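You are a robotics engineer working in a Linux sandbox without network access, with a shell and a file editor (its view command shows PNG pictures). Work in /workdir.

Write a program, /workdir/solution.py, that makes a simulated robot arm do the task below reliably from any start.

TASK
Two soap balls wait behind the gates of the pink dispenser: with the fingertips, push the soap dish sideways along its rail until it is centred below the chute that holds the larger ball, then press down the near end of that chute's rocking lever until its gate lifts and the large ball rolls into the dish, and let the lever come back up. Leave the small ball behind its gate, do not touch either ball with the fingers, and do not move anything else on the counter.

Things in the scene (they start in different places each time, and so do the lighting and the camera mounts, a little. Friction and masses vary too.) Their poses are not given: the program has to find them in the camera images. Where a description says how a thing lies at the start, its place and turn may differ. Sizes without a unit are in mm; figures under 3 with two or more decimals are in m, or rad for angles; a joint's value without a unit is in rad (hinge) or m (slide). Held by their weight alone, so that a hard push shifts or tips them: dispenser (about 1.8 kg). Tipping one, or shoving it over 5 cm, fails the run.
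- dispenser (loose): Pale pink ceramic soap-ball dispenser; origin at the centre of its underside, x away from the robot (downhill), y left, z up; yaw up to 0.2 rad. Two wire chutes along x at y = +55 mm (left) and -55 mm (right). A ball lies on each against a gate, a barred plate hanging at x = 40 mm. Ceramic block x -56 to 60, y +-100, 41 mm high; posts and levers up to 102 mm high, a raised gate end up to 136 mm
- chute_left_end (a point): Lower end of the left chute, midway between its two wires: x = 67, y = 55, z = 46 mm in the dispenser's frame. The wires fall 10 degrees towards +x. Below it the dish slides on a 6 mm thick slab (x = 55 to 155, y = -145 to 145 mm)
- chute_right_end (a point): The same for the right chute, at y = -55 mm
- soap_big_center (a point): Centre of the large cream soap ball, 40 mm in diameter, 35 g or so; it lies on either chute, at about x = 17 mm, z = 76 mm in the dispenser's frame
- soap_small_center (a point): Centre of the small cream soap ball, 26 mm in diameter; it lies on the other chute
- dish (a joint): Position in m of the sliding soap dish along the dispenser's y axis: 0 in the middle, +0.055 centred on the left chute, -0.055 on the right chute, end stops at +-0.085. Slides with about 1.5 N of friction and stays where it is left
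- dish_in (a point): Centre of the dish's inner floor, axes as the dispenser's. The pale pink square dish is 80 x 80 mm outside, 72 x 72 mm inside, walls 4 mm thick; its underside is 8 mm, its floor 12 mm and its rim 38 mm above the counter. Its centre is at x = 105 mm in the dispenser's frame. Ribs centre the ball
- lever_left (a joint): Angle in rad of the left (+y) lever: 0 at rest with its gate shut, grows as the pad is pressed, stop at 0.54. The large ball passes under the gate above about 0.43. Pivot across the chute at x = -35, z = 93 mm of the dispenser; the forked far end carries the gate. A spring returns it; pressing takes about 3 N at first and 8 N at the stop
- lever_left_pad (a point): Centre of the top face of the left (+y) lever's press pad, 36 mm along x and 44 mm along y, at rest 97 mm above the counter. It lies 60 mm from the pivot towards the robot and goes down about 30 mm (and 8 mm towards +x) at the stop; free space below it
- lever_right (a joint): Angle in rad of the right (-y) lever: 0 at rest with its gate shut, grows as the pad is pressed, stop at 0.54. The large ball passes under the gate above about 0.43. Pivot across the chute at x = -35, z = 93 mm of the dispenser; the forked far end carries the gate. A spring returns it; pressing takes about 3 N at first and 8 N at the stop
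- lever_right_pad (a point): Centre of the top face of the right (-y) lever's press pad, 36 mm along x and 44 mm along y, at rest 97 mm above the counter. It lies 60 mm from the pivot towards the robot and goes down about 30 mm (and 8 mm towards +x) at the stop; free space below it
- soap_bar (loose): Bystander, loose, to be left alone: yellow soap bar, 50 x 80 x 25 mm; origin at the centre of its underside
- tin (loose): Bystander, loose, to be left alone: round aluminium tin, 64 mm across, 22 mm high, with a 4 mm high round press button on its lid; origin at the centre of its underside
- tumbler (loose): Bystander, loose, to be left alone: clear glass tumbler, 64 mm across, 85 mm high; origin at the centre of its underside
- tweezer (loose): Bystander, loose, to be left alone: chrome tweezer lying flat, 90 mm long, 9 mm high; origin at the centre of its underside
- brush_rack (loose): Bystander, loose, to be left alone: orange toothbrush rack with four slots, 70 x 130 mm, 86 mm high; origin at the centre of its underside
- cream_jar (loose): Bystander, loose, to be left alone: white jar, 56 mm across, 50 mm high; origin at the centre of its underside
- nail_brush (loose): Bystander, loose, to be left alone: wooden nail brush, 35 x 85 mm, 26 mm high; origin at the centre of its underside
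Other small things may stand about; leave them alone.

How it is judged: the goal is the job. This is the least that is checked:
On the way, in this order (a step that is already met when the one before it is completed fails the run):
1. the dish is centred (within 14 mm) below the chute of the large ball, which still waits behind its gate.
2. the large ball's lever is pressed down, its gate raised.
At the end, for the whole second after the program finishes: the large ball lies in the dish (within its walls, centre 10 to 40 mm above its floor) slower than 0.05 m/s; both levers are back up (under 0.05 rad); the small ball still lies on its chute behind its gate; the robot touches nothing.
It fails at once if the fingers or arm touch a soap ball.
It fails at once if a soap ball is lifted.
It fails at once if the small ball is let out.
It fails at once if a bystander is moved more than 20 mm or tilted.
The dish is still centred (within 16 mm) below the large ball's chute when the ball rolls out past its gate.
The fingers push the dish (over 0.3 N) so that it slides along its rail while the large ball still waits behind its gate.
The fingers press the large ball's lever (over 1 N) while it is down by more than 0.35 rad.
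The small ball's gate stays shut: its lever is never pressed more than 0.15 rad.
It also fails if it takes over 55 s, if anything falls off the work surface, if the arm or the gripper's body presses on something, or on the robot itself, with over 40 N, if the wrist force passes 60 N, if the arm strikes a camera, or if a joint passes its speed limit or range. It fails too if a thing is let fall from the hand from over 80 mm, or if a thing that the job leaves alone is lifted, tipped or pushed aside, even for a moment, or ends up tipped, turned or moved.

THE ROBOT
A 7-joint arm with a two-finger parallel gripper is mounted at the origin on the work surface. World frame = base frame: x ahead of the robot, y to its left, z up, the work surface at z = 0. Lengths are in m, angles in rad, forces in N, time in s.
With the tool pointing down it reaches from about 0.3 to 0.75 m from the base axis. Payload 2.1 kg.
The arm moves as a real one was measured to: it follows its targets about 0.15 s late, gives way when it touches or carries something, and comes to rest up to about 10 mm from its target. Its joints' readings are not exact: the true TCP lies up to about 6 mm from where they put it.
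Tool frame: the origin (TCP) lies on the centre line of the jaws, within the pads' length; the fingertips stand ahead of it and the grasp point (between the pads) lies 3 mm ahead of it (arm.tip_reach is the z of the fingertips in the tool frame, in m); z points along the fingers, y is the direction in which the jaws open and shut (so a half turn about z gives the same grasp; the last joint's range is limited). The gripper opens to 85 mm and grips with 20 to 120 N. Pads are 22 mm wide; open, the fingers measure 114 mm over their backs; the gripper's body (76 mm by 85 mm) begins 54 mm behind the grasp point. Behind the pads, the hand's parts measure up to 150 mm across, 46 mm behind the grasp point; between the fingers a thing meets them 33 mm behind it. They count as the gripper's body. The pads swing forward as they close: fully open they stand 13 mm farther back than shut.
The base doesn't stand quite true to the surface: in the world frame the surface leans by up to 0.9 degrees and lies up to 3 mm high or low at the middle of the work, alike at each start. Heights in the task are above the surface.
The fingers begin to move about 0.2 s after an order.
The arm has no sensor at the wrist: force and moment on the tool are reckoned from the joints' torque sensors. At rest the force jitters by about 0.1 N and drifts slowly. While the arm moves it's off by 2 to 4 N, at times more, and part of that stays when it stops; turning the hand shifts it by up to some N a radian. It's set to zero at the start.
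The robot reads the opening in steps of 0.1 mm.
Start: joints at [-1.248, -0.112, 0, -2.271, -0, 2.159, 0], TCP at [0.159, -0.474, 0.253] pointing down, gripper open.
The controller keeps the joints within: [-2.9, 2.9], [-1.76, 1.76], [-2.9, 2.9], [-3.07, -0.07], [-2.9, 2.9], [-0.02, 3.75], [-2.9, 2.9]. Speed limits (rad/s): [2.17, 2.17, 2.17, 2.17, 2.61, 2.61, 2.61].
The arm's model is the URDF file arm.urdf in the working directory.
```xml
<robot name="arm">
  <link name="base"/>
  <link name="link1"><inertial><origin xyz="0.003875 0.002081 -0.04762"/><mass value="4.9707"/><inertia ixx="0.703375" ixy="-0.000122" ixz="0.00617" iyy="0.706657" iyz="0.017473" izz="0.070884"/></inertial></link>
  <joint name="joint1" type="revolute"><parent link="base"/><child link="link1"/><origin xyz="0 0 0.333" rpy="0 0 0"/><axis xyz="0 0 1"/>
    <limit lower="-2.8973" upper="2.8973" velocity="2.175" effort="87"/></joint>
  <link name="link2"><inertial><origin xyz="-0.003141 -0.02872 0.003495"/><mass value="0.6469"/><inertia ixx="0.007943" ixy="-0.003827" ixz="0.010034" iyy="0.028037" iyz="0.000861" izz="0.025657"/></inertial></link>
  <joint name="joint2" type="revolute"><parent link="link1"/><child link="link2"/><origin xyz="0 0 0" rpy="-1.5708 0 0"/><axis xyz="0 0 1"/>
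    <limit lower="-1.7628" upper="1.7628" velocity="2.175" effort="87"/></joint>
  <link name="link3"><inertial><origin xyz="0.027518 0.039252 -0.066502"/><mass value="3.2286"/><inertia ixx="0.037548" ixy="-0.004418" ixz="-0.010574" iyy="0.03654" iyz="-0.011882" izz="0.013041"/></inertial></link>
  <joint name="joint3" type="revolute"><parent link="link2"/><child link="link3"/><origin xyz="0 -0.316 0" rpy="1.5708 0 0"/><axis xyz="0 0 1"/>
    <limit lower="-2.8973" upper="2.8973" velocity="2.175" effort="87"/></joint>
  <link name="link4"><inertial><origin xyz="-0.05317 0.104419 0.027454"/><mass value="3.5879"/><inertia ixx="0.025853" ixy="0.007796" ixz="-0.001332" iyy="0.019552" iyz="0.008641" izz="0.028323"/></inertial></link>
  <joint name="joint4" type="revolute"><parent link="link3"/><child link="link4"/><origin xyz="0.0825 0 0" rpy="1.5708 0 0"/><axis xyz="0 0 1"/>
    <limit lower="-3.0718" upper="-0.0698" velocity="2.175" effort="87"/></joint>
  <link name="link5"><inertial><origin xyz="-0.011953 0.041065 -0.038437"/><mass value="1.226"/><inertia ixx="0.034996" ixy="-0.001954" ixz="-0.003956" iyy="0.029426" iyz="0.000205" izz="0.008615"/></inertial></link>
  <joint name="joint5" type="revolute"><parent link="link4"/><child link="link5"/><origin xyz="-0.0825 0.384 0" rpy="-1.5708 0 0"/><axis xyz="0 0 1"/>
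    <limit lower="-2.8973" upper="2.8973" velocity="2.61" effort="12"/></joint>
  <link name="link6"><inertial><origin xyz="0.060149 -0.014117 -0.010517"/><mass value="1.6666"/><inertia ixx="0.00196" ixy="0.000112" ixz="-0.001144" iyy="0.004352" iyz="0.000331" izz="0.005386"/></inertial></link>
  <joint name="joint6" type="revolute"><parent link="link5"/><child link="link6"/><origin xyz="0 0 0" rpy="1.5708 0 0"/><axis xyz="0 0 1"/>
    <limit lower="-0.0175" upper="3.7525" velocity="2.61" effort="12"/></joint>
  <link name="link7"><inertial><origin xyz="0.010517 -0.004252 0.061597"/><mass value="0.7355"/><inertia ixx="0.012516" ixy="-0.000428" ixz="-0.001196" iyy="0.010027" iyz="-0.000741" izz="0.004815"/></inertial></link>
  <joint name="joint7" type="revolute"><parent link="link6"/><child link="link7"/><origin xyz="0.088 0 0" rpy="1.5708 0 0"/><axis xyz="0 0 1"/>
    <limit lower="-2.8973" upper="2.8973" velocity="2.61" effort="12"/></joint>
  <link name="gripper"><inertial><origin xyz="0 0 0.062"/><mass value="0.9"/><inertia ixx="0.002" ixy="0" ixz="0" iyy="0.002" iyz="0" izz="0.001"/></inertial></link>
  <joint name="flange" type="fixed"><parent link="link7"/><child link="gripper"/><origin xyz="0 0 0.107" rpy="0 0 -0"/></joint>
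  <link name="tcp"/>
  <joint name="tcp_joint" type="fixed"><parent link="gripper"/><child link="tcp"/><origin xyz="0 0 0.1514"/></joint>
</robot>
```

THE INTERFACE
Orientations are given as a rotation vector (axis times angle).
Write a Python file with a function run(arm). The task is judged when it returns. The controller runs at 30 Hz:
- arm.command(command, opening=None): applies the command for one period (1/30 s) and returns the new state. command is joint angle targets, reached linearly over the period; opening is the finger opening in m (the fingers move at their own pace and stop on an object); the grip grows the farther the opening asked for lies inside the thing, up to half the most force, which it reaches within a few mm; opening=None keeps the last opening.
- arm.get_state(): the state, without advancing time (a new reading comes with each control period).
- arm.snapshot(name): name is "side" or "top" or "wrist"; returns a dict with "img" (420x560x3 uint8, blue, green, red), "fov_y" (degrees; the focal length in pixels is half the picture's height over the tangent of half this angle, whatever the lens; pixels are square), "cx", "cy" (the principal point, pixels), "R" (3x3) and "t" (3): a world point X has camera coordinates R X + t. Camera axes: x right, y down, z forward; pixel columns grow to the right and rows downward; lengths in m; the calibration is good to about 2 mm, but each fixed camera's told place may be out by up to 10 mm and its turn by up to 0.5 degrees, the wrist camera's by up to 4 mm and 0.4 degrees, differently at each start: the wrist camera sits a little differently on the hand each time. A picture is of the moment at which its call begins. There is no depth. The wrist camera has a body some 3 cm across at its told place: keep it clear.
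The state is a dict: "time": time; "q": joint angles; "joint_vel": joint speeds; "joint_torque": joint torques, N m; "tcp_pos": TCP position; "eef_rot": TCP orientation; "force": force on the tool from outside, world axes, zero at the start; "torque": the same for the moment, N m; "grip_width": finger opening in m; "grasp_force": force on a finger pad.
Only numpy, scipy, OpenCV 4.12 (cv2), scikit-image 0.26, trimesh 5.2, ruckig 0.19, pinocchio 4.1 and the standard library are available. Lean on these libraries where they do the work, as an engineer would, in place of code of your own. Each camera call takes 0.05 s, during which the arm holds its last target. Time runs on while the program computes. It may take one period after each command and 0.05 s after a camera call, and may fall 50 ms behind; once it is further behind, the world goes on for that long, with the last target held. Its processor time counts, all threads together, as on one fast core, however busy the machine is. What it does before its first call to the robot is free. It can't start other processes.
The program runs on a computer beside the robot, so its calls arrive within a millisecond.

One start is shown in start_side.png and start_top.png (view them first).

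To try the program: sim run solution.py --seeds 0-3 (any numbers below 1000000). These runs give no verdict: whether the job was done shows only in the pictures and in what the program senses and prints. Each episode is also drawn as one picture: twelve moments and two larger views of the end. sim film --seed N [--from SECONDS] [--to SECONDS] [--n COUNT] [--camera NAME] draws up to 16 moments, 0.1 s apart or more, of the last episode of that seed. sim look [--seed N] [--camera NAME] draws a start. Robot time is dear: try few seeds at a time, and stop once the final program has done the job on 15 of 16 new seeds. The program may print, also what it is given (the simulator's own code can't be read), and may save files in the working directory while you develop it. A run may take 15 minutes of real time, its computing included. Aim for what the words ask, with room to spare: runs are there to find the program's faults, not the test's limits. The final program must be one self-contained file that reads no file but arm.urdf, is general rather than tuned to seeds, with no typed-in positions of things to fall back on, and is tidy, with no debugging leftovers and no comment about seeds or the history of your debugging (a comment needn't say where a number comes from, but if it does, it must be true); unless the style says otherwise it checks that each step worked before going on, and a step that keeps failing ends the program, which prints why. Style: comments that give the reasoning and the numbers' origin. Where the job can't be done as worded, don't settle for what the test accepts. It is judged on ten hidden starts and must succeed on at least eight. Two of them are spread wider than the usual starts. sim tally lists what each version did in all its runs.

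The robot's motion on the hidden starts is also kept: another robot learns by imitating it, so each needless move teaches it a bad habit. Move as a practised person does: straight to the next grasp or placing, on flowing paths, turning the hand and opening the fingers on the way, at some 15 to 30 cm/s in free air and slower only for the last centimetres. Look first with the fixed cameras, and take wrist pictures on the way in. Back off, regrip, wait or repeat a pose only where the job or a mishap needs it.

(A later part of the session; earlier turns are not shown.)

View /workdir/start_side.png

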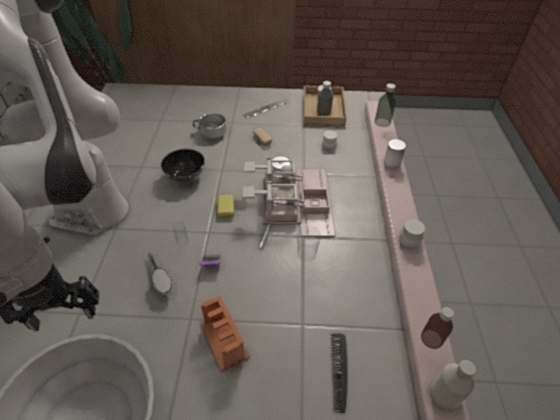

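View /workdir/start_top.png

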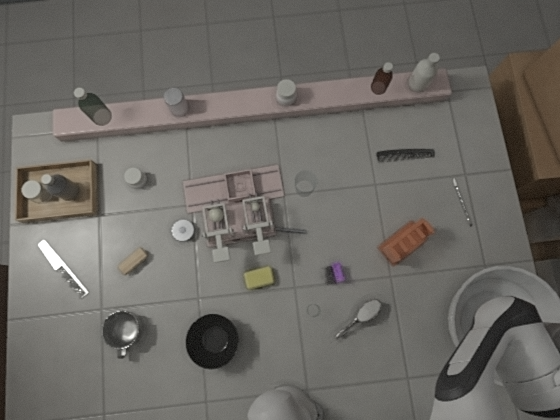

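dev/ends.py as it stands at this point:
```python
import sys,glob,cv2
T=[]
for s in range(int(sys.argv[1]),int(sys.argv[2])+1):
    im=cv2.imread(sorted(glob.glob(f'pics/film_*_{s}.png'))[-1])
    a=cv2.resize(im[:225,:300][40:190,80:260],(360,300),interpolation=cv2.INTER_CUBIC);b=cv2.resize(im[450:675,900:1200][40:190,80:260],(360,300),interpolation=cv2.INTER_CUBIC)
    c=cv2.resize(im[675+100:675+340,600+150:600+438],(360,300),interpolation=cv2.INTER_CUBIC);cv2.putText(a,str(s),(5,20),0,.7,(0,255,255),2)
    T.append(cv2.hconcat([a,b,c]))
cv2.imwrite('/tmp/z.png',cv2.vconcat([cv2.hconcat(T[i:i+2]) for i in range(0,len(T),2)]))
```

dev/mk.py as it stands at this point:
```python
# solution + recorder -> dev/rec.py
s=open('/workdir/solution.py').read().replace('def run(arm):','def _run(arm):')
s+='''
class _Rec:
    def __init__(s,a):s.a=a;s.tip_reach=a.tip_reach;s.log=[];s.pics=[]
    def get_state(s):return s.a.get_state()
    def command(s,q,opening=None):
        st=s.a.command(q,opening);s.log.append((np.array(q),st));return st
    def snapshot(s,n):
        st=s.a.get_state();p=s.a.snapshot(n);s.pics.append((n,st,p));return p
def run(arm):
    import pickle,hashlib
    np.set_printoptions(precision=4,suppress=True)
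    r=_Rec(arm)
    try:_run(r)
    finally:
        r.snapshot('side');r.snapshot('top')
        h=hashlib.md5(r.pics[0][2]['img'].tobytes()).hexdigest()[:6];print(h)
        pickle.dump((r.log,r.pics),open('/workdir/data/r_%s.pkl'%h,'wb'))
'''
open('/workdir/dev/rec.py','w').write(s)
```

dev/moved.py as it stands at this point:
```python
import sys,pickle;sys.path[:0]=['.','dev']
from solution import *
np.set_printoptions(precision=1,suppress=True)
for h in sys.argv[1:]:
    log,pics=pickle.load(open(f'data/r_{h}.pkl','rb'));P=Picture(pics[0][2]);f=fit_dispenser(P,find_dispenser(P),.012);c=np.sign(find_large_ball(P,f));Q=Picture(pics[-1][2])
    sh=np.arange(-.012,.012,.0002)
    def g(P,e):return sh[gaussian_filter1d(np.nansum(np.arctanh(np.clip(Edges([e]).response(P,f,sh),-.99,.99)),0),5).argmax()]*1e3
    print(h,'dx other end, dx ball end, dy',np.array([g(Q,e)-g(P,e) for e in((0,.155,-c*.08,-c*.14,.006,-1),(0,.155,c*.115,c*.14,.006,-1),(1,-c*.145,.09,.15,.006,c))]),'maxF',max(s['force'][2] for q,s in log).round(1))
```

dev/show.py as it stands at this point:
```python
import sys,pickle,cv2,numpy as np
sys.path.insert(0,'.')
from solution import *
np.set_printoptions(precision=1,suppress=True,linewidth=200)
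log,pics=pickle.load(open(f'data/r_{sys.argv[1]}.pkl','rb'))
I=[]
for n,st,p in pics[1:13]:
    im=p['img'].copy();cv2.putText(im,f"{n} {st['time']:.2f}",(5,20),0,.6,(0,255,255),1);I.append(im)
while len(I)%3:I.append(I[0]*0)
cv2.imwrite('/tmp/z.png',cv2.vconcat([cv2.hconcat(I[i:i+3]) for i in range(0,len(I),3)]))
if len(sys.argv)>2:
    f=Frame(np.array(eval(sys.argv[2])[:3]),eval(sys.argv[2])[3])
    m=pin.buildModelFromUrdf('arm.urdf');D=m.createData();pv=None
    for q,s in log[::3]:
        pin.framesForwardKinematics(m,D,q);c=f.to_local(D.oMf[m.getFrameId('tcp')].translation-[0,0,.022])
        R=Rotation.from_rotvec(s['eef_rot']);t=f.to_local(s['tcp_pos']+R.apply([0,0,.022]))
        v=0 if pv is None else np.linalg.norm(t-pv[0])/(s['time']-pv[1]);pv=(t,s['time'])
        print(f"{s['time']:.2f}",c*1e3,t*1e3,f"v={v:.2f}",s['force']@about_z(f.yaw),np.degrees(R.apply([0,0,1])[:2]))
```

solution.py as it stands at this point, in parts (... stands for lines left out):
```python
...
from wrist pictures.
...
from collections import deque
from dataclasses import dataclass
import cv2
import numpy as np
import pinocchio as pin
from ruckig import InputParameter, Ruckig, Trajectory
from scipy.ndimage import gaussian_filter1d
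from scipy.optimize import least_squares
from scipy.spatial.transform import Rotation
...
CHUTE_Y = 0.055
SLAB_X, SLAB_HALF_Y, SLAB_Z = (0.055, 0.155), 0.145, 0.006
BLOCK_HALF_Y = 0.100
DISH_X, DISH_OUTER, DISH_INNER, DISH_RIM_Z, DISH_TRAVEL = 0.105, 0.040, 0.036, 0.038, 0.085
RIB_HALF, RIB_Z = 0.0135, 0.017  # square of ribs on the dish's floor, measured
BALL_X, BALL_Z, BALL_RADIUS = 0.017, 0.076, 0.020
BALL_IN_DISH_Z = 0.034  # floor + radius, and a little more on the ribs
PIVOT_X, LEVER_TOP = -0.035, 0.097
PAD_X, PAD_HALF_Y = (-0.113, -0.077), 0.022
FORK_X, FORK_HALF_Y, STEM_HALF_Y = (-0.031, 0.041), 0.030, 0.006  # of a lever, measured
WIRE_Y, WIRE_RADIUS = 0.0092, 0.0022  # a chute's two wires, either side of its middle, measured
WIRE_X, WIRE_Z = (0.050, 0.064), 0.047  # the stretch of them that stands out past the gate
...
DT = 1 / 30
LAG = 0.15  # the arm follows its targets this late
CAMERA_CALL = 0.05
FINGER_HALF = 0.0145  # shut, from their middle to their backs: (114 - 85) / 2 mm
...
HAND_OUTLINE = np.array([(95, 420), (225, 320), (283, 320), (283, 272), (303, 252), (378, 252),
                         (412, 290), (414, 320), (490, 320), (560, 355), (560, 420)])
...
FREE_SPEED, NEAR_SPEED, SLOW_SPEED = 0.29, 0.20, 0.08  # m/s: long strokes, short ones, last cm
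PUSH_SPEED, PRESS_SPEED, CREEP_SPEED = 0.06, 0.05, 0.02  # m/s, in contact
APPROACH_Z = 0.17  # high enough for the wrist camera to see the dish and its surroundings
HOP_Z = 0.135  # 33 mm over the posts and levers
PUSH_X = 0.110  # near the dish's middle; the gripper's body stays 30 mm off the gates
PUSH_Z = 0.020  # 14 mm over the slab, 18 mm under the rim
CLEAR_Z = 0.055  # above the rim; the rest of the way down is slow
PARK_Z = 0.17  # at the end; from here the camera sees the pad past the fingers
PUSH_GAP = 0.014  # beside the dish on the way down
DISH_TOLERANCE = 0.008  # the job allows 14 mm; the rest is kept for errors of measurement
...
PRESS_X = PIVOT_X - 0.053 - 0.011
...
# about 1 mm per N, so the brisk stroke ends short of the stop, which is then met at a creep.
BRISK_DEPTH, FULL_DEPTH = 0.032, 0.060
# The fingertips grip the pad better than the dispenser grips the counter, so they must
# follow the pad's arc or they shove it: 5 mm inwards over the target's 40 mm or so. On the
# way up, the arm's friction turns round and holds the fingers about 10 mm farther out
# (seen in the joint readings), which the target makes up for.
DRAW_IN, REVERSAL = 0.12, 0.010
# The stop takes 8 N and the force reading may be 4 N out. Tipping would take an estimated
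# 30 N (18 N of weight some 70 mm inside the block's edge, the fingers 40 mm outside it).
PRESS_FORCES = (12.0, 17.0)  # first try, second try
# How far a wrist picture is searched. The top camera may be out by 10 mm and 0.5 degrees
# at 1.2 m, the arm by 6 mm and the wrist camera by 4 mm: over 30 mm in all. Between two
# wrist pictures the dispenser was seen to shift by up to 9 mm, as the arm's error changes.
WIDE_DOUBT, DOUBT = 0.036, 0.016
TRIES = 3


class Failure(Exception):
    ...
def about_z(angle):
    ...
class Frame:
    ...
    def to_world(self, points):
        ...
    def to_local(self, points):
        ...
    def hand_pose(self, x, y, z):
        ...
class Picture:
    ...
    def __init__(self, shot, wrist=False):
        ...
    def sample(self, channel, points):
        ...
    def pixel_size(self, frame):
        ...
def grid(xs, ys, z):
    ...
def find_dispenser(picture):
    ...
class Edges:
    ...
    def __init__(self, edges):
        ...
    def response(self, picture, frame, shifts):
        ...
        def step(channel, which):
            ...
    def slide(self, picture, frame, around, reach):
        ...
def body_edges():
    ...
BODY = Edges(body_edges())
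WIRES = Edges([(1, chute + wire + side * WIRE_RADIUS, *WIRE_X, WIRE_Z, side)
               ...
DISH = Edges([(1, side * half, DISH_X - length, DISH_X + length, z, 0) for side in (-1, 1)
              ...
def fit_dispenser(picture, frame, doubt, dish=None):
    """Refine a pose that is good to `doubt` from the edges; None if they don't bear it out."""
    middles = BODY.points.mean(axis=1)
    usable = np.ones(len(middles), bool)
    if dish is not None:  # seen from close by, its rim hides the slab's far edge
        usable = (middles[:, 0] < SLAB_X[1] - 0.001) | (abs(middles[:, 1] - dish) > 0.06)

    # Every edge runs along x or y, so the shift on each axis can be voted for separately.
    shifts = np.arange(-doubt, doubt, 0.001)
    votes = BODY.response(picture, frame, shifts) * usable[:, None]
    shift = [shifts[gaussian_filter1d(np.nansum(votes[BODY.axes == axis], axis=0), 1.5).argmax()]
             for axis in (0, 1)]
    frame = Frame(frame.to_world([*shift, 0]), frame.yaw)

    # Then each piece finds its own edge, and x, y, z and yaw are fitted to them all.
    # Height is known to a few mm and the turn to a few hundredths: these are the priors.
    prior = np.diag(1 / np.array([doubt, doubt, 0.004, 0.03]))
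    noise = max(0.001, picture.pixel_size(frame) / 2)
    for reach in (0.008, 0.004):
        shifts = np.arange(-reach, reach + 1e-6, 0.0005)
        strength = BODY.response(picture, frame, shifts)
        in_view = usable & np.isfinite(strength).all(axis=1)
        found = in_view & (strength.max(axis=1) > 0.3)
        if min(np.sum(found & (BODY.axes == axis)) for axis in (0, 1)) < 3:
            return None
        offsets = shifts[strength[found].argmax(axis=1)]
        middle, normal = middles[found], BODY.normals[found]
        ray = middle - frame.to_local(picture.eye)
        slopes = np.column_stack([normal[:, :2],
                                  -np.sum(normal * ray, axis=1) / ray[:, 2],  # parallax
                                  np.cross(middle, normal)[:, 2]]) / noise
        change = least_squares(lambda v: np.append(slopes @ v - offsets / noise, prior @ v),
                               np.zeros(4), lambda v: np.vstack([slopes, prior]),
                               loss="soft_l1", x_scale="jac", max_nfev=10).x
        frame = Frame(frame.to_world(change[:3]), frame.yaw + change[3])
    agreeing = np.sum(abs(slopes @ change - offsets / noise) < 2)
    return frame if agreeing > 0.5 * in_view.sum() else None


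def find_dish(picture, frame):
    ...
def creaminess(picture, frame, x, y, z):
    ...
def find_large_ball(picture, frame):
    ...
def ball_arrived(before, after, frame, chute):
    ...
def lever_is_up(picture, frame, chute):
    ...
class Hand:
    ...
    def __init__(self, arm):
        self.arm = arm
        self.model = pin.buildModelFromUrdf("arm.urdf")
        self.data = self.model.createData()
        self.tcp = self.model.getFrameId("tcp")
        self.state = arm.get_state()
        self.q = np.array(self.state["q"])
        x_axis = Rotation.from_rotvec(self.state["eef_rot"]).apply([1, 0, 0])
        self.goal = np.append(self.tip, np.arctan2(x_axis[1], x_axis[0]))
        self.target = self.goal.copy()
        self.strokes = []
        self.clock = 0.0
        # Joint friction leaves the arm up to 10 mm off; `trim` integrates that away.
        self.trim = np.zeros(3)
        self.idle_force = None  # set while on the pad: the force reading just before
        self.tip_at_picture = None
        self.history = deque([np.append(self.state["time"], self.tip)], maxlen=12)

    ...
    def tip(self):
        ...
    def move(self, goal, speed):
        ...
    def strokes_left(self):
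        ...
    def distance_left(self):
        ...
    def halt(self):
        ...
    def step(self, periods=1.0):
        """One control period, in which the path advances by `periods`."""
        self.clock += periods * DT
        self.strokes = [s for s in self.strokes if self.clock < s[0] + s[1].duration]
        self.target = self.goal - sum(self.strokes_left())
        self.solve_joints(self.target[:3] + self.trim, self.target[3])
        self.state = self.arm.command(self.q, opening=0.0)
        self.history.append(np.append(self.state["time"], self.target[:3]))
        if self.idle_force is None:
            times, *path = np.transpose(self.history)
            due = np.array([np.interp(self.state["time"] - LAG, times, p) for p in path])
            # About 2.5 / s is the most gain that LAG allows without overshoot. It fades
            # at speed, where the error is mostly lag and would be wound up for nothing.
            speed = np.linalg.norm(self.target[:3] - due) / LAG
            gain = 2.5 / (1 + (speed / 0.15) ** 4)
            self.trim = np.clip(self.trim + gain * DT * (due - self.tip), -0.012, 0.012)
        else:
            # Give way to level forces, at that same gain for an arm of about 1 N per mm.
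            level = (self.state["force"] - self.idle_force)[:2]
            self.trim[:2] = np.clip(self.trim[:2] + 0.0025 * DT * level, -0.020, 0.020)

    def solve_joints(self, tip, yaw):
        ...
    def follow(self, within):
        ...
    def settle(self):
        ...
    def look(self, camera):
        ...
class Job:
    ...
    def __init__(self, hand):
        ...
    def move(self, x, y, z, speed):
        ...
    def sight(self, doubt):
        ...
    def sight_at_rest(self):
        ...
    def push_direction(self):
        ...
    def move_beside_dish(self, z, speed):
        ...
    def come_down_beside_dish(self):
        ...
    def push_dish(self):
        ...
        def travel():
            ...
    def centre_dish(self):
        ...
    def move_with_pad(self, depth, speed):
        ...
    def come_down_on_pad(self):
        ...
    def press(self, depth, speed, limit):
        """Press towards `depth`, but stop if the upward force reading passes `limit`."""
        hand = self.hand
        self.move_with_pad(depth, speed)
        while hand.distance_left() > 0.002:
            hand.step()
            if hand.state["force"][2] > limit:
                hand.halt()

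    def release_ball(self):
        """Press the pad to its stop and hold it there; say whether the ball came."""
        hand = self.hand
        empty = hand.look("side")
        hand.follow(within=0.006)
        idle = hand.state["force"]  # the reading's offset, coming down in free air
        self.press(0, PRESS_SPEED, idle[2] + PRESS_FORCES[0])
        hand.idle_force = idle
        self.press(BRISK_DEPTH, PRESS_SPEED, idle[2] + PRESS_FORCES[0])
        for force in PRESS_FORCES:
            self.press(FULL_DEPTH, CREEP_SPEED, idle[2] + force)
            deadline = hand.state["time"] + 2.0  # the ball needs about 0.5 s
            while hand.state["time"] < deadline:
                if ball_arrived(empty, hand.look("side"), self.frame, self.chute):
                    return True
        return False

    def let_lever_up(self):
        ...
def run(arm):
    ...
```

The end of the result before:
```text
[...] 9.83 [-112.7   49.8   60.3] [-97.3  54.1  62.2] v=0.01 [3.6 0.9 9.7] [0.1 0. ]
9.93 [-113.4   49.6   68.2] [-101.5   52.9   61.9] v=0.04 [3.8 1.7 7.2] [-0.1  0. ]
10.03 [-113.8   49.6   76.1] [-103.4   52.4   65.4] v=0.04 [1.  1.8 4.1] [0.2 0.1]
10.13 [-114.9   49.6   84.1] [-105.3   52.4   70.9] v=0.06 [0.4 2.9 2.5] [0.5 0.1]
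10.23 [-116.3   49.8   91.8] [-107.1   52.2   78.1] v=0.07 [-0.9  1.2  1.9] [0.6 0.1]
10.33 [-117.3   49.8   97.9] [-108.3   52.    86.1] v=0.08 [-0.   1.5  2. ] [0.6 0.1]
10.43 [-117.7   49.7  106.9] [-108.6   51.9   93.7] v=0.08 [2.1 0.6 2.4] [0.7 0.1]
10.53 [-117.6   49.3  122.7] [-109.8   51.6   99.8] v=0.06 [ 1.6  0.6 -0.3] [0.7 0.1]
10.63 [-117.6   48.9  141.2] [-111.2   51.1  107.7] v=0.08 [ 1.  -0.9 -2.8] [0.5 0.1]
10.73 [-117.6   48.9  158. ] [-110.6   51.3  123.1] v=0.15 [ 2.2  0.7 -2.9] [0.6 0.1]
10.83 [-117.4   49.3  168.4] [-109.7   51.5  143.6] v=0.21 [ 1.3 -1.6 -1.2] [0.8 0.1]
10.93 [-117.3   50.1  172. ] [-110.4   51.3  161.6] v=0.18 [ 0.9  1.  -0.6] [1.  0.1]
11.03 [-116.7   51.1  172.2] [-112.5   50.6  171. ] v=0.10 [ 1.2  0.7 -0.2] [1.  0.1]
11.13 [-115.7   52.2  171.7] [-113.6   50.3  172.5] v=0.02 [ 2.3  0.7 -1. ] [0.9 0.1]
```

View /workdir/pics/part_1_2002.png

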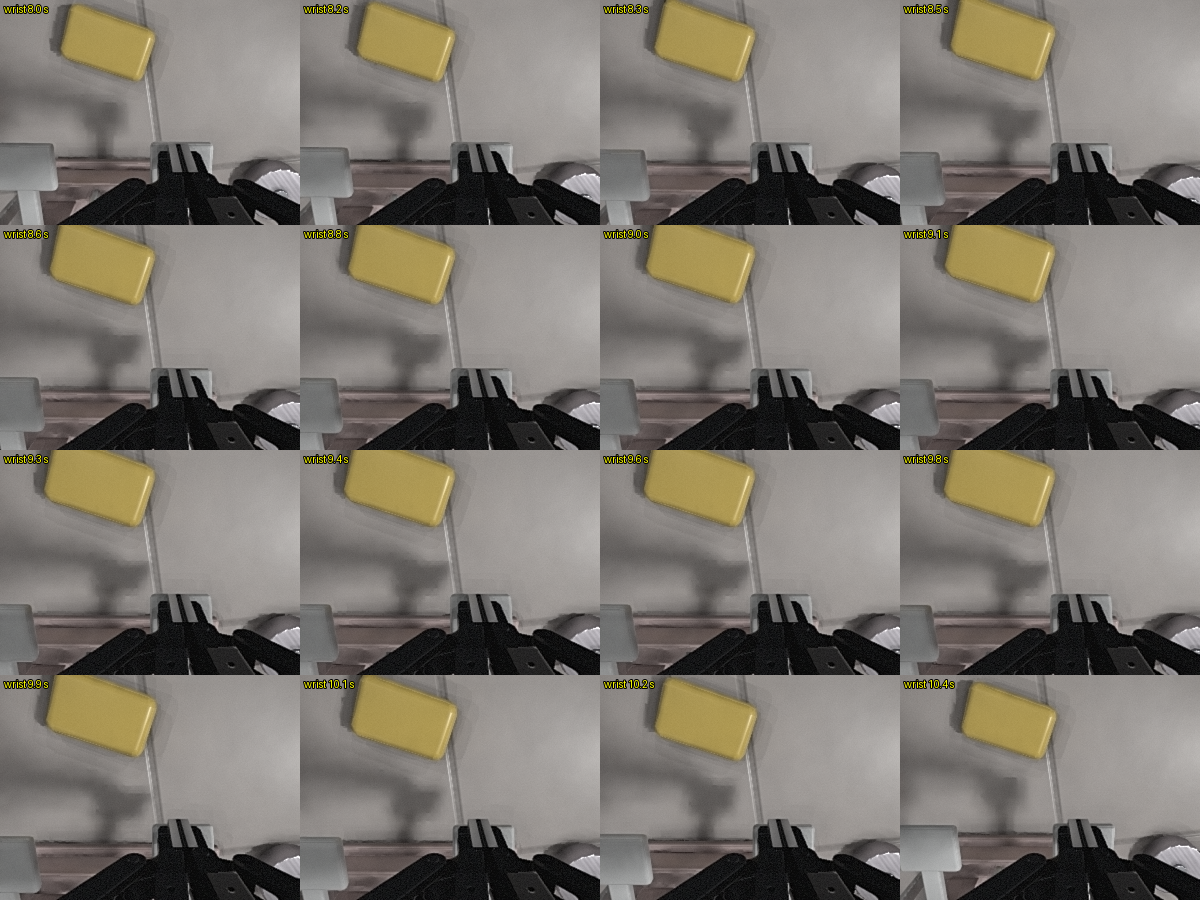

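```bash
cd /workdir; python3 - <<'E'
s=open('solution.py').read()
def rep(a,b):
    global s
    assert s.count(a)==1,(a,s.count(a));s=s.replace(a,b)
rep('''        idle = hand.state["force"]  # the reading's offset, coming down in free air
        self.press(0, PRESS_SPEED, idle[2] + PRESS_FORCES[0])
        hand.idle_force = idle
        self.press(BRISK_DEPTH, PRESS_SPEED, idle[2] + PRESS_FORCES[0])
''','''        self.move_with_pad(0, PRESS_SPEED)
        hand.follow(within=0.002)
        # The lagging fingers are still in the air, coming down steadily: this is the zero.
        hand.idle_force = np.mean(hand.forces, axis=0)
        self.press(BRISK_DEPTH, PRESS_SPEED, PRESS_FORCES[0])
''')
rep("CREEP_SPEED, idle[2] + force)","CREEP_SPEED, force)")
rep("but stop if the upward force reading passes `limit`","but stop if the pad pushes back with over `limit`")
rep('if hand.state["force"][2] > limit:','if hand.state["force"][2] - hand.idle_force[2] > limit:')
rep("        self.tip_at_picture = None\n","        self.forces = deque(maxlen=8)  # the last readings; a single one may be 3 N out\n        self.tip_at_picture = None\n")
rep("        if self.idle_force is None:\n",'        self.forces.append(self.state["force"])\n        if self.idle_force is None:\n')
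i=s.index("# The stop takes 8 N");j=s.index("# How far a wrist")
s=s[:i]+'''# The spring takes up to 8 N, so a reading well above that is the stop; the arm's lag adds
# some 4 N more. Tipping would take an estimated 30 N (18 N of weight some 70 mm inside the
# block's edge, the fingers 40 mm outside it).
PRESS_FORCES = (10.5, 15.0)  # first try, second try
'''+s[j:]
open('solution.py','w').write(s)
E
awk 'length>100' solution.py; sim run solution.py --seeds 3000-3007 | grep -v -e drawn -e printed; python3 dev/ends.py 3000 3007
```

View /tmp/z.png

```text
seed 3000: ran (11.28 s)
  peaks (forces smoothed over 0.04 s; joint_speed as a share of its limit): {'wrist_N': 14.92, 'joint_speed': 0.55}
    Done: the dish is 1 mm off the chute's middle, the large ball lies in it and the lever is up.
seed 3001: ran (12.05 s)
  peaks (forces smoothed over 0.04 s; joint_speed as a share of its limit): {'wrist_N': 14.95, 'joint_speed': 0.5}
    Done: the dish is 1 mm off the chute's middle, the large ball lies in it and the lever is up.
seed 3002: ran (12.02 s)
  peaks (forces smoothed over 0.04 s; joint_speed as a share of its limit): {'wrist_N': 14.08, 'joint_speed': 0.56}
    Done: the dish is 0 mm off the chute's middle, the large ball lies in it and the lever is up.
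seed 3003: ran (12.52 s)
  peaks (forces smoothed over 0.04 s; joint_speed as a share of its limit): {'wrist_N': 15.37, 'joint_speed': 0.54}
    Done: the dish is 3 mm off the chute's middle, the large ball lies in it and the lever is up.
seed 3004: ran (13.9 s)
  peaks (forces smoothed over 0.04 s; joint_speed as a share of its limit): {'wrist_N': 15.34, 'joint_speed': 0.52}
    Done: the dish is 1 mm off the chute's middle, the large ball lies in it and the lever is up.
seed 3005: ran (12.32 s)
  peaks (forces smoothed over 0.04 s; joint_speed as a share of its limit): {'wrist_N': 14.7, 'joint_speed': 0.5}
    Done: the dish is 1 mm off the chute's middle, the large ball lies in it and the lever is up.
seed 3006: ran (11.58 s)
  peaks (forces smoothed over 0.04 s; joint_speed as a share of its limit): {'wrist_N': 15.12, 'joint_speed': 0.48}
    Done: the dish is 1 mm off the chute's middle, the large ball lies in it and the lever is up.
seed 3007: ran (12.62 s)
  peaks (forces smoothed over 0.04 s; joint_speed as a share of its limit): {'wrist_N': 14.38, 'joint_speed': 0.51}
    Done: the dish is 1 mm off the chute's middle, the large ball lies in it and the lever is up.
8 run
```

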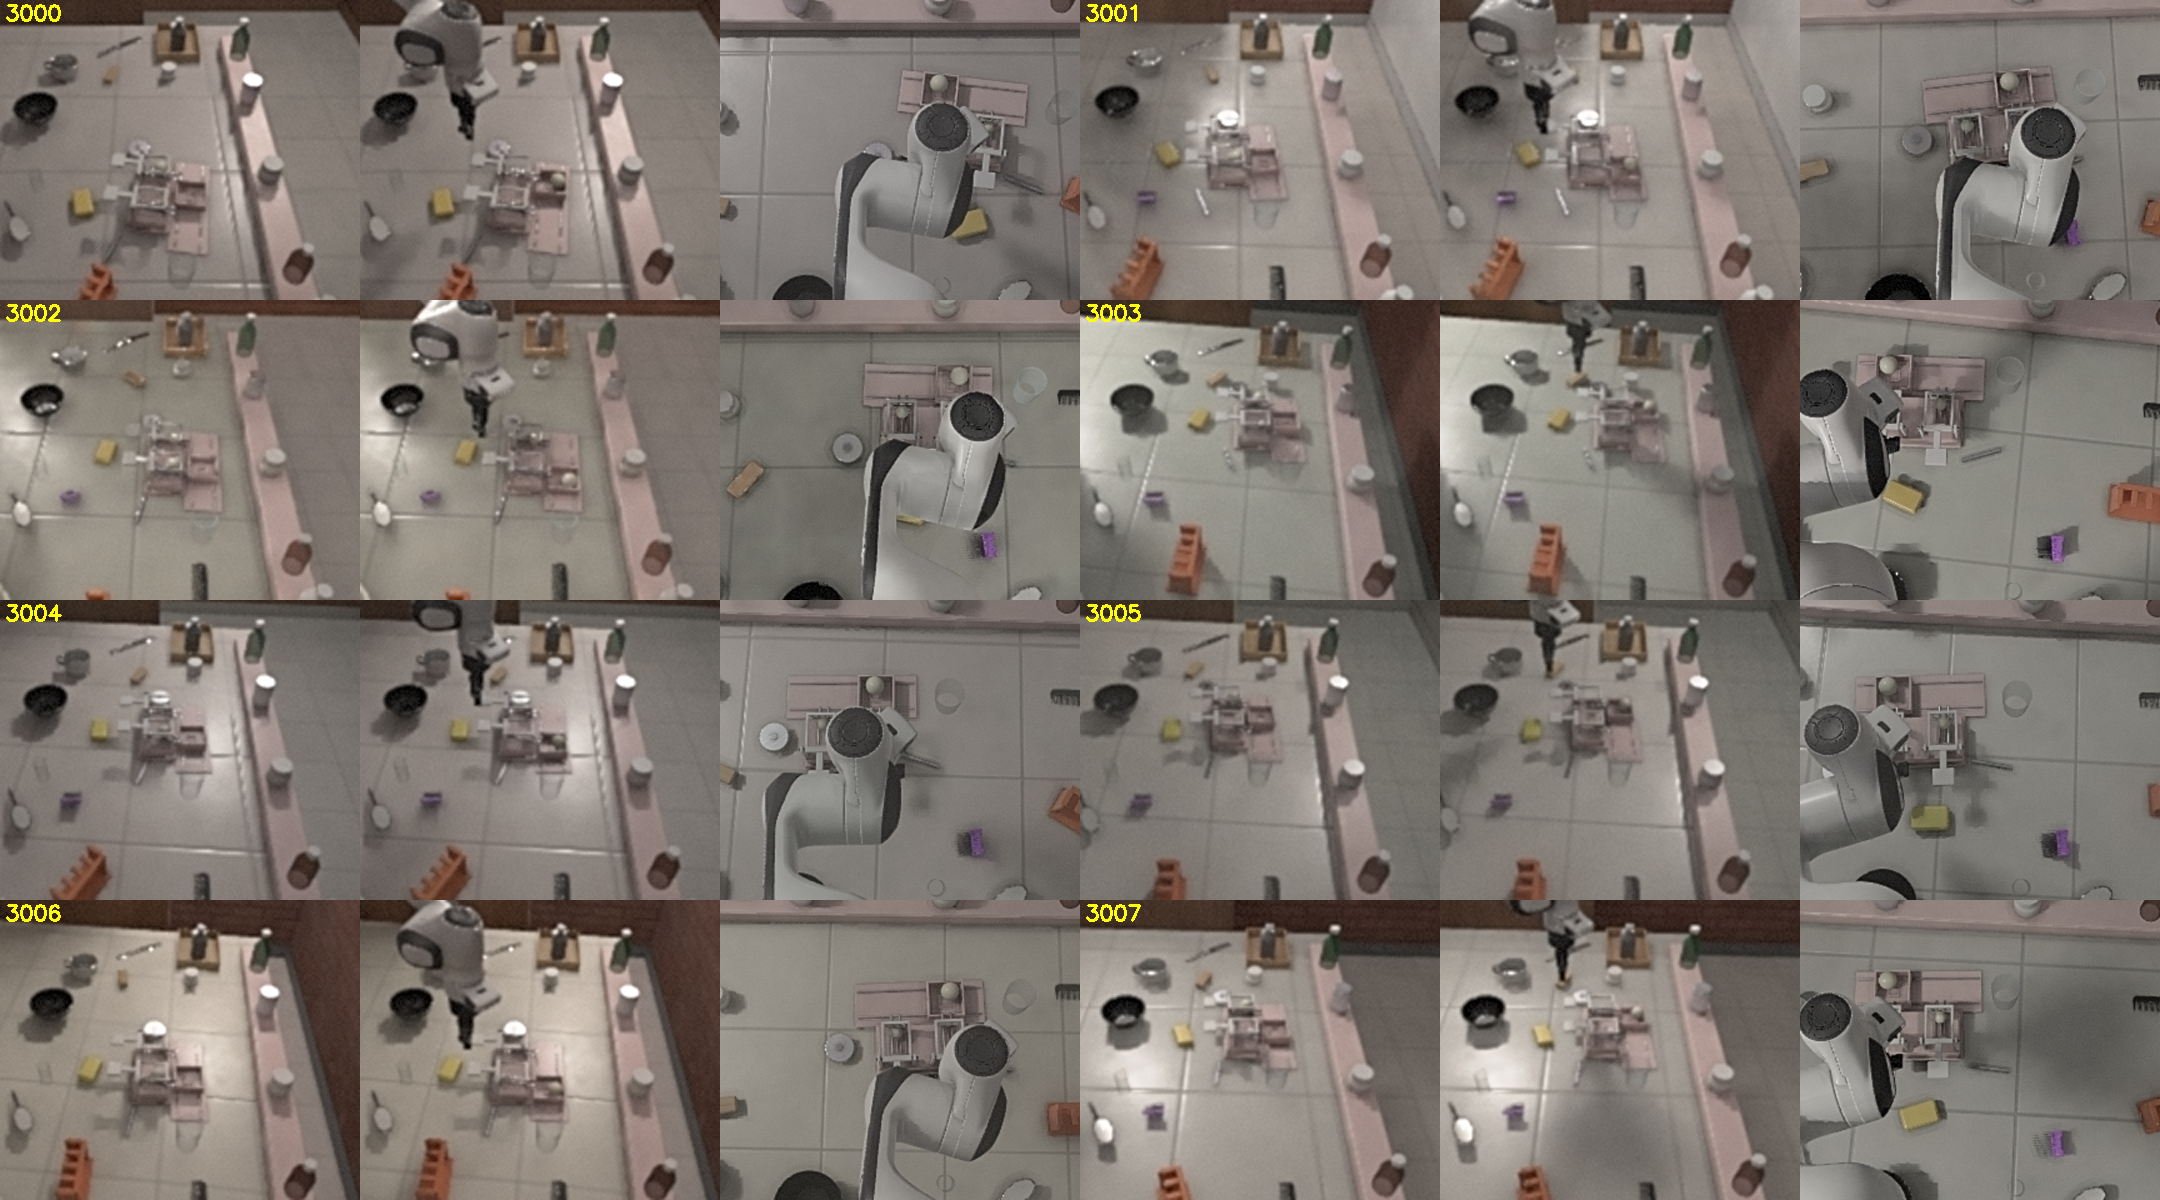

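```bash
cd /workdir; python3 dev/mk.py; sim run dev/rec.py --seeds 3004 > /tmp/o.txt; h=$(grep -E '^    [0-9a-f]{6}$' /tmp/o.txt); echo $h; python3 dev/moved.py $h; python3 dev/show.py $h
```

View /tmp/z.png

```text
79d580
79d580 dx other end, dx ball end, dy [-0.4  0.8 -0.4] maxF 16.3
```

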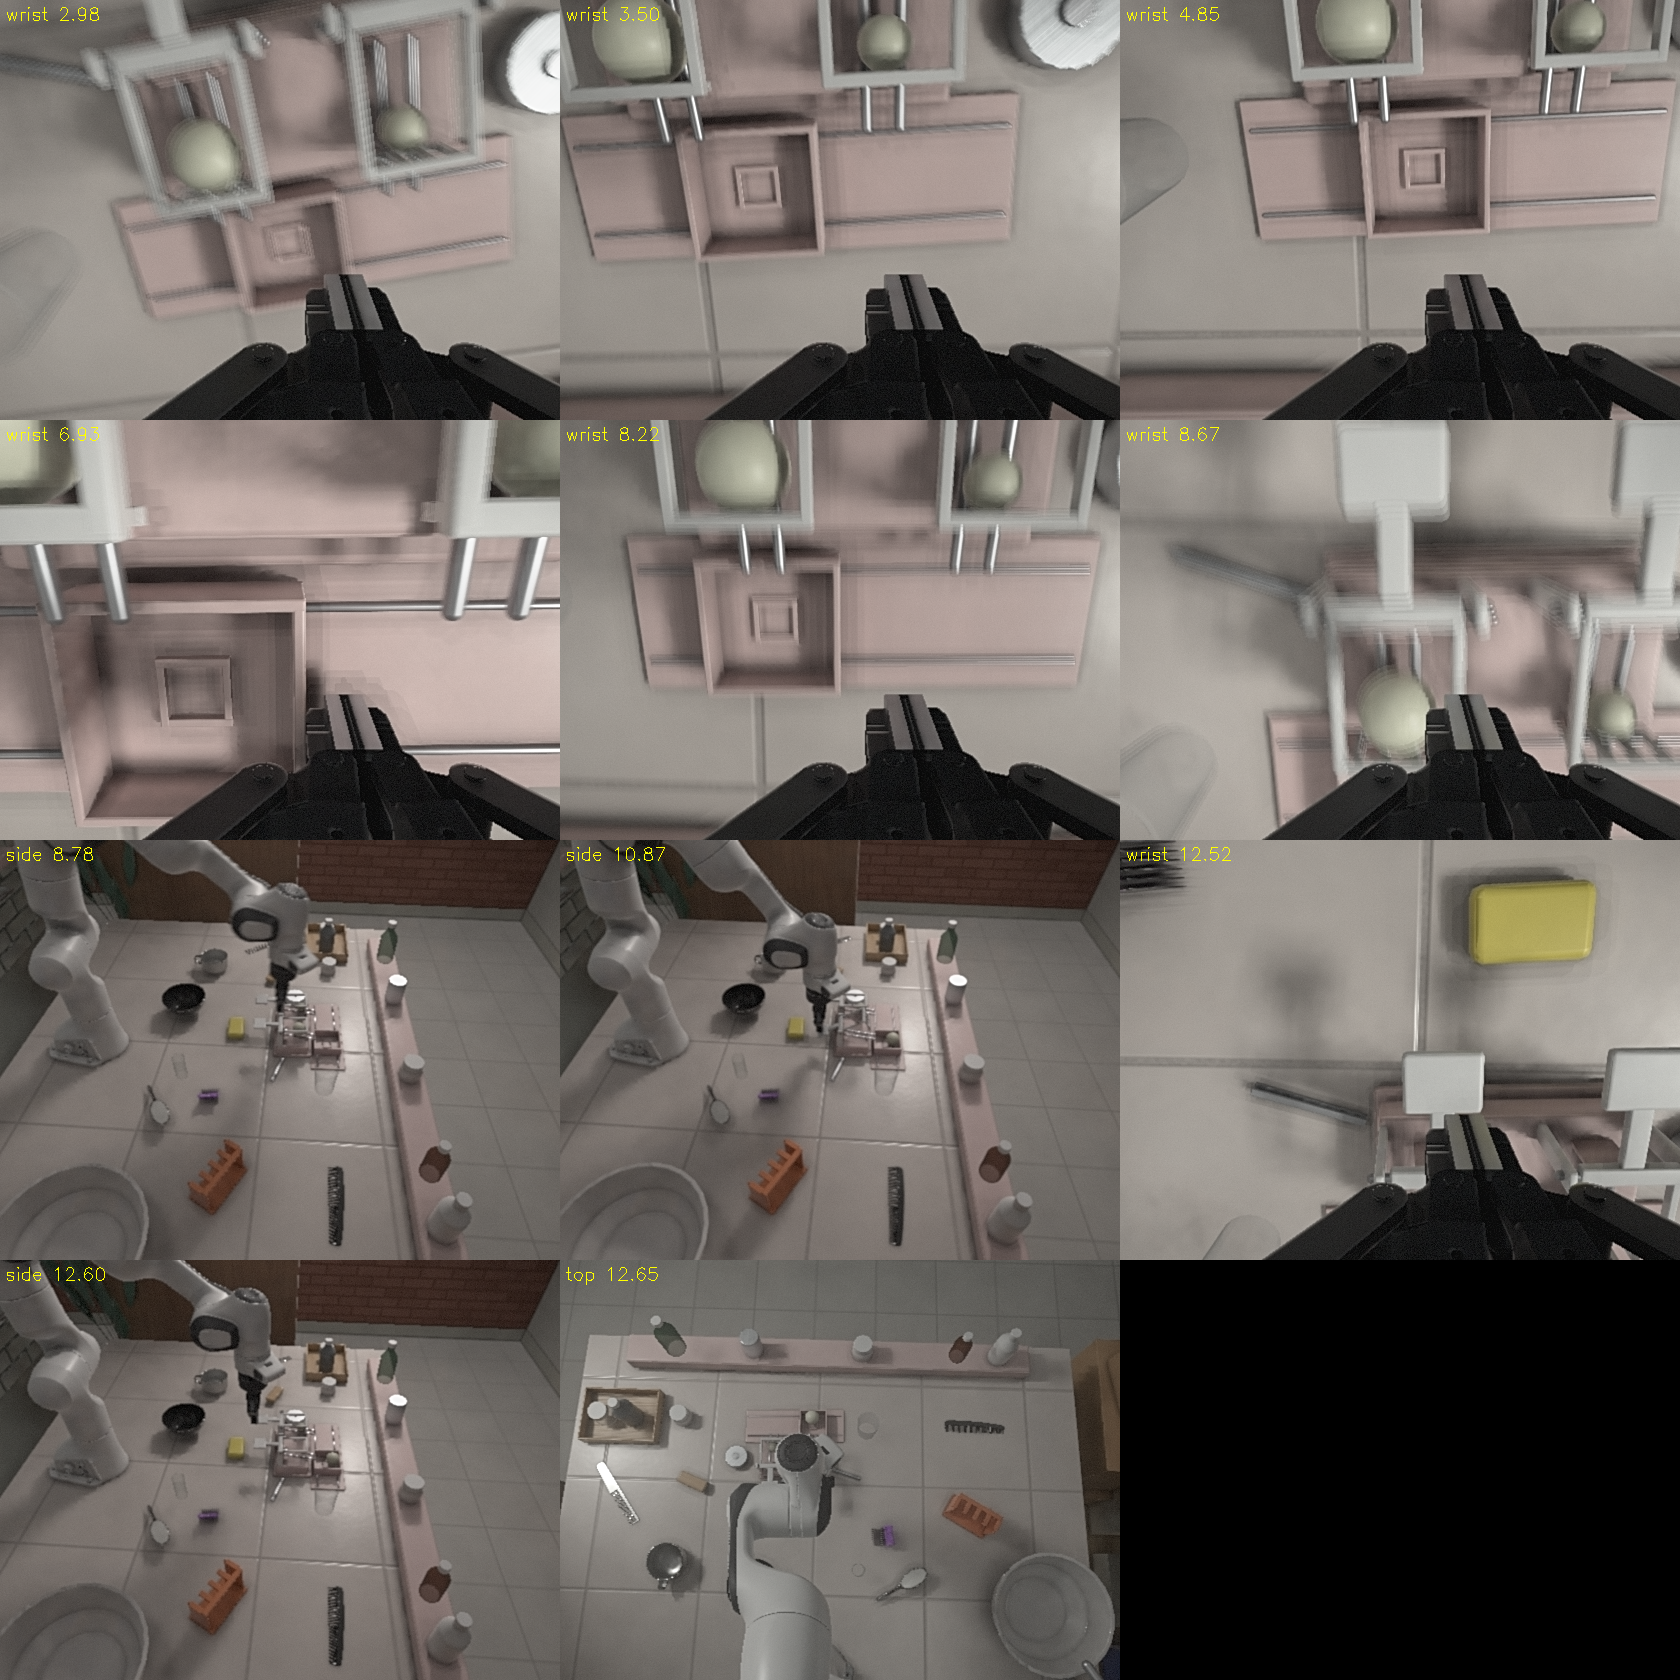

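```bash
cd /workdir; cat > dev/fits.py <<'E'
import sys,pickle,glob,time;sys.path[:0]=['.']
import numpy as np
np.set_printoptions(precision=1,suppress=True)
src=open('solution.py').read().replace("    return frame if agreeing >","    global info;info=(int(agreeing),int(found.sum()),int(in_view.sum()),frame.origin*1e3,round(float(frame.yaw),3))\n    return frame if agreeing >")
for a,b in eval(sys.argv[1]):assert a in src;src=src.replace(a,b)
exec(src)
for fn in sorted(glob.glob('data/r_*')):
    log,pics=pickle.load(open(fn,'rb'));W=[Picture(p,True) for n,s,p in pics if n=='wrist']
    P=Picture(pics[0][2]);f=fit_dispenser(P,find_dispenser(P),.012);d=find_dish(P,f);c=find_large_ball(P,f);f.origin[2]=0
    k=4 if '694a' in fn or '79d5' in fn else 3;o=[];g=None
    for i,dd in((0,d),(1,d),(k,c),(k+1,c)):
        info=None;t=time.process_time();g=fit_dispenser(W[i],f,.016 if g or i>1 else .036,dd);f=g or f;o.append(('ok ' if g else 'BAD')+str(info).replace('array','')+f'{(time.process_time()-t)*1e3:.0f}ms')
    print(fn[7:13],*o)
E
OMP_NUM_THREADS=1 python3 dev/fits.py "[]"; echo; OMP_NUM_THREADS=1 python3 dev/fits.py "[('(0.008, 0.004)','(0.008, 0.006, 0.004)')]";  echo; OMP_NUM_THREADS=1 python3 dev/fits.py "[('(0.008, 0.004)','(0.008, 0.006, 0.004)'),('sigma = max(1.0, 0.7 * picture.pixel_size(frame) /','sigma = max(1.0, max(.0012,0.7 * picture.pixel_size(frame)) /'),('noise = max(0.001','noise = max(0.0013')]"
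```

```text
24bbee ok (30, 33, 34, ([588.4, -55.1,   2.2]), -0.107)8ms ok (23, 25, 25, ([588.6, -55.6,   3.4]), -0.107)5ms ok (22, 24, 24, ([588.9, -56.7,   2.6]), -0.119)7ms ok (18, 18, 19, ([588.6, -54.6,  -1.5]), -0.128)7ms
50e9aa ok (25, 32, 34, ([533.8, -77.4,   4.4]), -0.107)7ms ok (21, 21, 21, ([533.5, -77.9,   5.3]), -0.106)5ms ok (23, 25, 25, ([532.3, -78.7,   4.2]), -0.102)5ms ok (18, 19, 19, ([531.2, -75.4,   1. ]), -0.107)5ms
6877eb ok (12, 12, 12, ([521.2, 131.3,  -1.4]), -0.096)9ms ok (13, 14, 14, ([519.5, 129. ,   2. ]), -0.069)6ms ok (20, 22, 24, ([520.9, 130.2,   3.5]), -0.067)5ms ok (25, 28, 31, ([521.9, 133.4,   2. ]), -0.074)6ms
694a0c ok (31, 32, 34, ([535.7,  41.3,   5.5]), -0.172)10ms ok (23, 24, 25, ([536.7,  41.6,   6.8]), -0.173)7ms ok (26, 26, 26, ([536. ,  42. ,   5.6]), -0.173)7ms ok (18, 18, 19, ([535.3,  44.5,   2.6]), -0.178)7ms
6e3175 ok (15, 17, 18, ([498.9, 164.9,   2.6]), 0.189)7ms ok (16, 16, 16, ([499.4, 163.9,   4.6]), 0.198)5ms ok (25, 26, 26, ([500.5, 164.3,   6.2]), 0.203)5ms ok (24, 26, 29, ([500.6, 168.1,   4.1]), 0.195)5ms
79d580 BAD(11, 15, 35, ([573.8,  87.8,  -0.2]), 0.082)7ms BAD(12, 15, 24, ([568.6,  84. ,   7. ]), 0.055)7ms ok (14, 17, 24, ([568. ,  82.6,   5.8]), 0.059)5ms ok (15, 15, 19, ([568.9,  85.2,   2.4]), 0.037)6ms
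87c119 ok (12, 12, 12, ([593.7, -83.6,  -1.2]), -0.174)7ms ok (14, 14, 14, ([591. , -85.4,   0.3]), -0.151)5ms ok (24, 24, 24, ([592.3, -84.7,   1.9]), -0.147)5ms ok (18, 23, 26, ([592.3, -81.1,   2.2]), -0.144)5ms
8f1155 ok (31, 33, 34, ([607.9, -34.2,   5.2]), 0.045)7ms ok (20, 20, 20, ([608.8, -34.6,   3.1]), 0.05)6ms ok (23, 25, 25, ([606.6, -36.5,   3.8]), 0.045)5ms ok (14, 16, 17, ([605. , -34. ,   1.6]), 0.042)5ms
a57310 ok (11, 11, 12, ([ 539.4, -170.6,   -3.7]), 0.062)7ms ok (11, 11, 13, ([ 538.5, -171.4,   -2.1]), 0.082)5ms ok (19, 21, 25, ([ 539.9, -172.5,   -1.2]), 0.103)5ms ok (23, 26, 29, ([ 540.5, -168.4,   -2.3]), 0.096)5ms
c6abb6 ok (14, 14, 14, ([612.2, -75.5,   2.5]), 0.036)6ms ok (15, 15, 15, ([611.1, -77.4,   5.1]), 0.052)5ms ok (28, 28, 28, ([613.6, -76.7,   5.2]), 0.05)5ms ok (23, 28, 29, ([613.6, -73.1,   5.2]), 0.045)5ms
cd03b6 ok (12, 12, 13, ([557.2,   8.9,   0.8]), -0.147)7ms ok (14, 14, 14, ([555.7,   7.3,   3. ]), -0.126)5ms ok (24, 24, 26, ([557.4,   8.2,   4.6]), -0.123)6ms ok (23, 26, 28, ([557.8,  11.9,   4.9]), -0.126)5ms

24bbee ok (31, 34, 35, ([588.4, -55.1,   2.1]), -0.107)9ms ok (22, 25, 25, ([588.6, -55.5,   3.3]), -0.108)8ms ok (22, 24, 24, ([588.8, -56.8,   2.7]), -0.119)10ms ok (18, 18, 19, ([588.5, -54.5,  -1.5]), -0.128)10ms
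50e9aa ok (25, 33, 34, ([533.6, -77.6,   4.2]), -0.105)9ms ok (20, 21, 21, ([533.5, -77.9,   5.4]), -0.105)7ms ok (23, 25, 25, ([532.2, -78.7,   4.2]), -0.102)6ms ok (16, 19, 19, ([531. , -75.3,   1.1]), -0.107)7ms
6877eb ok (12, 12, 12, ([521.3, 131.3,  -1.5]), -0.096)8ms ok (14, 14, 14, ([519.3, 129.1,   2.3]), -0.069)7ms ok (20, 22, 24, ([520.8, 130.1,   3.3]), -0.067)6ms ok (26, 28, 31, ([521.9, 133.4,   2. ]), -0.074)7ms
694a0c ok (32, 32, 34, ([535.7,  41.2,   5.5]), -0.171)9ms ok (23, 24, 25, ([536.8,  41.4,   6.9]), -0.172)7ms ok (26, 26, 26, ([535.8,  41.8,   5.7]), -0.172)7ms ok (18, 18, 19, ([535.3,  44.4,   2.8]), -0.178)7ms
6e3175 ok (17, 17, 18, ([499.2, 165.1,   2.6]), 0.188)8ms ok (16, 16, 16, ([499.2, 163.5,   5.3]), 0.2)7ms ok (26, 26, 26, ([500.3, 164.4,   6.2]), 0.203)7ms ok (24, 26, 29, ([500.5, 168.3,   4.6]), 0.196)7ms
79d580 BAD(14, 14, 35, ([574. ,  87.8,  -2.2]), 0.088)9ms BAD(12, 15, 24, ([568.7,  84. ,   6.8]), 0.054)8ms ok (13, 16, 24, ([568. ,  82.4,   6.1]), 0.062)7ms ok (15, 15, 19, ([569.1,  85.2,   2.3]), 0.035)7ms
87c119 ok (12, 12, 12, ([593.9, -83.6,  -1.6]), -0.175)13ms ok (14, 14, 14, ([590.8, -85.3,   0.5]), -0.152)9ms ok (24, 24, 24, ([592.3, -84.8,   1.6]), -0.147)10ms ok (19, 23, 26, ([592.1, -80.7,   2.9]), -0.146)10ms
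8f1155 ok (31, 33, 34, ([607.9, -34.2,   5.1]), 0.044)10ms ok (20, 20, 20, ([608.7, -34.5,   3.3]), 0.05)10ms ok (23, 25, 25, ([606.6, -36.5,   4. ]), 0.045)10ms ok (14, 16, 17, ([605. , -34.2,   1.8]), 0.042)9ms
a57310 ok (11, 11, 12, ([ 539.6, -170.3,   -4.2]), 0.062)8ms ok (11, 11, 13, ([ 538.4, -171.7,   -1.8]), 0.083)7ms ok (19, 21, 25, ([ 539.9, -172.4,   -1.2]), 0.102)10ms ok (23, 26, 29, ([ 540.5, -168.4,   -2.3]), 0.096)10ms
c6abb6 ok (14, 14, 14, ([612.1, -75.9,   2.3]), 0.038)13ms ok (15, 15, 15, ([611.2, -77.4,   5.5]), 0.052)11ms ok (28, 28, 28, ([613.6, -76.8,   5.2]), 0.05)10ms ok (23, 28, 29, ([613.6, -73.1,   5.3]), 0.045)11ms
cd03b6 ok (12, 12, 13, ([557.5,   9. ,   0.2]), -0.149)13ms ok (14, 14, 14, ([555.8,   7.3,   3. ]), -0.126)11ms ok (25, 25, 26, ([557.4,   8.2,   4.7]), -0.122)10ms ok (23, 26, 28, ([557.7,  12. ,   5.1]), -0.126)7ms

24bbee ok (34, 35, 35, ([588.2, -55.2,   2. ]), -0.105)9ms ok (25, 25, 25, ([588.7, -55.7,   3. ]), -0.107)7ms ok (24, 24, 24, ([588.9, -56.7,   2.4]), -0.119)9ms ok (18, 18, 18, ([586.7, -53.9,   0.3]), -0.122)8ms
50e9aa ok (34, 34, 34, ([532.6, -77.7,   4.2]), -0.105)9ms ok (21, 21, 21, ([533.5, -78.2,   4.8]), -0.105)7ms ok (24, 25, 25, ([532.3, -78.5,   4. ]), -0.103)7ms ok (18, 19, 19, ([531.1, -75.2,   1.4]), -0.11)7ms
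6877eb ok (12, 12, 12, ([521.3, 131.2,  -1.5]), -0.099)8ms ok (14, 14, 14, ([519.5, 129.1,   1.8]), -0.072)7ms ok (24, 24, 24, ([520.6, 130.4,   4. ]), -0.069)7ms ok (29, 29, 31, ([521.7, 133.4,   1.9]), -0.074)8ms
694a0c ok (34, 34, 34, ([535.4,  41.1,   5.2]), -0.17)9ms ok (24, 24, 25, ([536.8,  41.5,   6.4]), -0.172)7ms ok (26, 26, 26, ([536. ,  41.8,   5.1]), -0.172)7ms ok (19, 19, 19, ([534.8,  44.7,   2.5]), -0.174)7ms
6e3175 ok (18, 18, 18, ([498.6, 164.5,   2.8]), 0.193)9ms ok (16, 16, 16, ([499.1, 163.6,   4.2]), 0.199)7ms ok (26, 26, 26, ([500.3, 164.4,   5.7]), 0.203)8ms ok (27, 27, 29, ([500.6, 168.2,   4.4]), 0.198)9ms
79d580 ok (30, 32, 34, ([572.4,  86.7,   4.6]), 0.064)12ms ok (25, 25, 25, ([568.4,  82.7,   4.9]), 0.058)10ms ok (24, 24, 24, ([566.6,  82.6,   5.2]), 0.058)8ms ok (18, 18, 19, ([568. ,  85. ,   0.6]), 0.029)11ms
87c119 ok (12, 12, 12, ([593.6, -83.7,  -1. ]), -0.174)11ms ok (14, 14, 14, ([590.9, -85.3,   0.3]), -0.153)10ms ok (24, 24, 24, ([592.1, -84.6,   2.1]), -0.147)9ms ok (26, 26, 27, ([591.9, -81. ,   2.1]), -0.15)9ms
8f1155 ok (33, 33, 34, ([607.7, -34.3,   4.8]), 0.045)13ms ok (20, 20, 20, ([608.6, -34.9,   3.2]), 0.049)9ms ok (24, 25, 25, ([606.5, -36.1,   4.1]), 0.045)8ms ok (17, 17, 17, ([604.2, -33.9,   2.4]), 0.046)7ms
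a57310 ok (12, 12, 12, ([ 538.3, -170.9,   -4.6]), 0.075)10ms ok (13, 13, 13, ([ 536.7, -173. ,   -2.2]), 0.097)9ms ok (25, 25, 25, ([ 539.5, -172.4,   -1.1]), 0.102)9ms ok (26, 27, 29, ([ 540.6, -168.6,   -2.9]), 0.093)10ms
c6abb6 ok (14, 14, 14, ([612. , -75.7,   2.5]), 0.036)11ms ok (15, 15, 15, ([611.3, -77.4,   4.8]), 0.051)8ms ok (28, 28, 28, ([613.7, -76.7,   4.9]), 0.049)9ms ok (27, 28, 28, ([613. , -73. ,   5.6]), 0.047)10ms
cd03b6 ok (13, 13, 13, ([556.4,   8.6,   0.6]), -0.141)9ms ok (14, 14, 14, ([555.5,   7.2,   3.2]), -0.127)8ms ok (26, 26, 26, ([557.3,   8.1,   4.2]), -0.123)7ms ok (27, 28, 28, ([557.4,  12. ,   4.9]), -0.125)8ms
```

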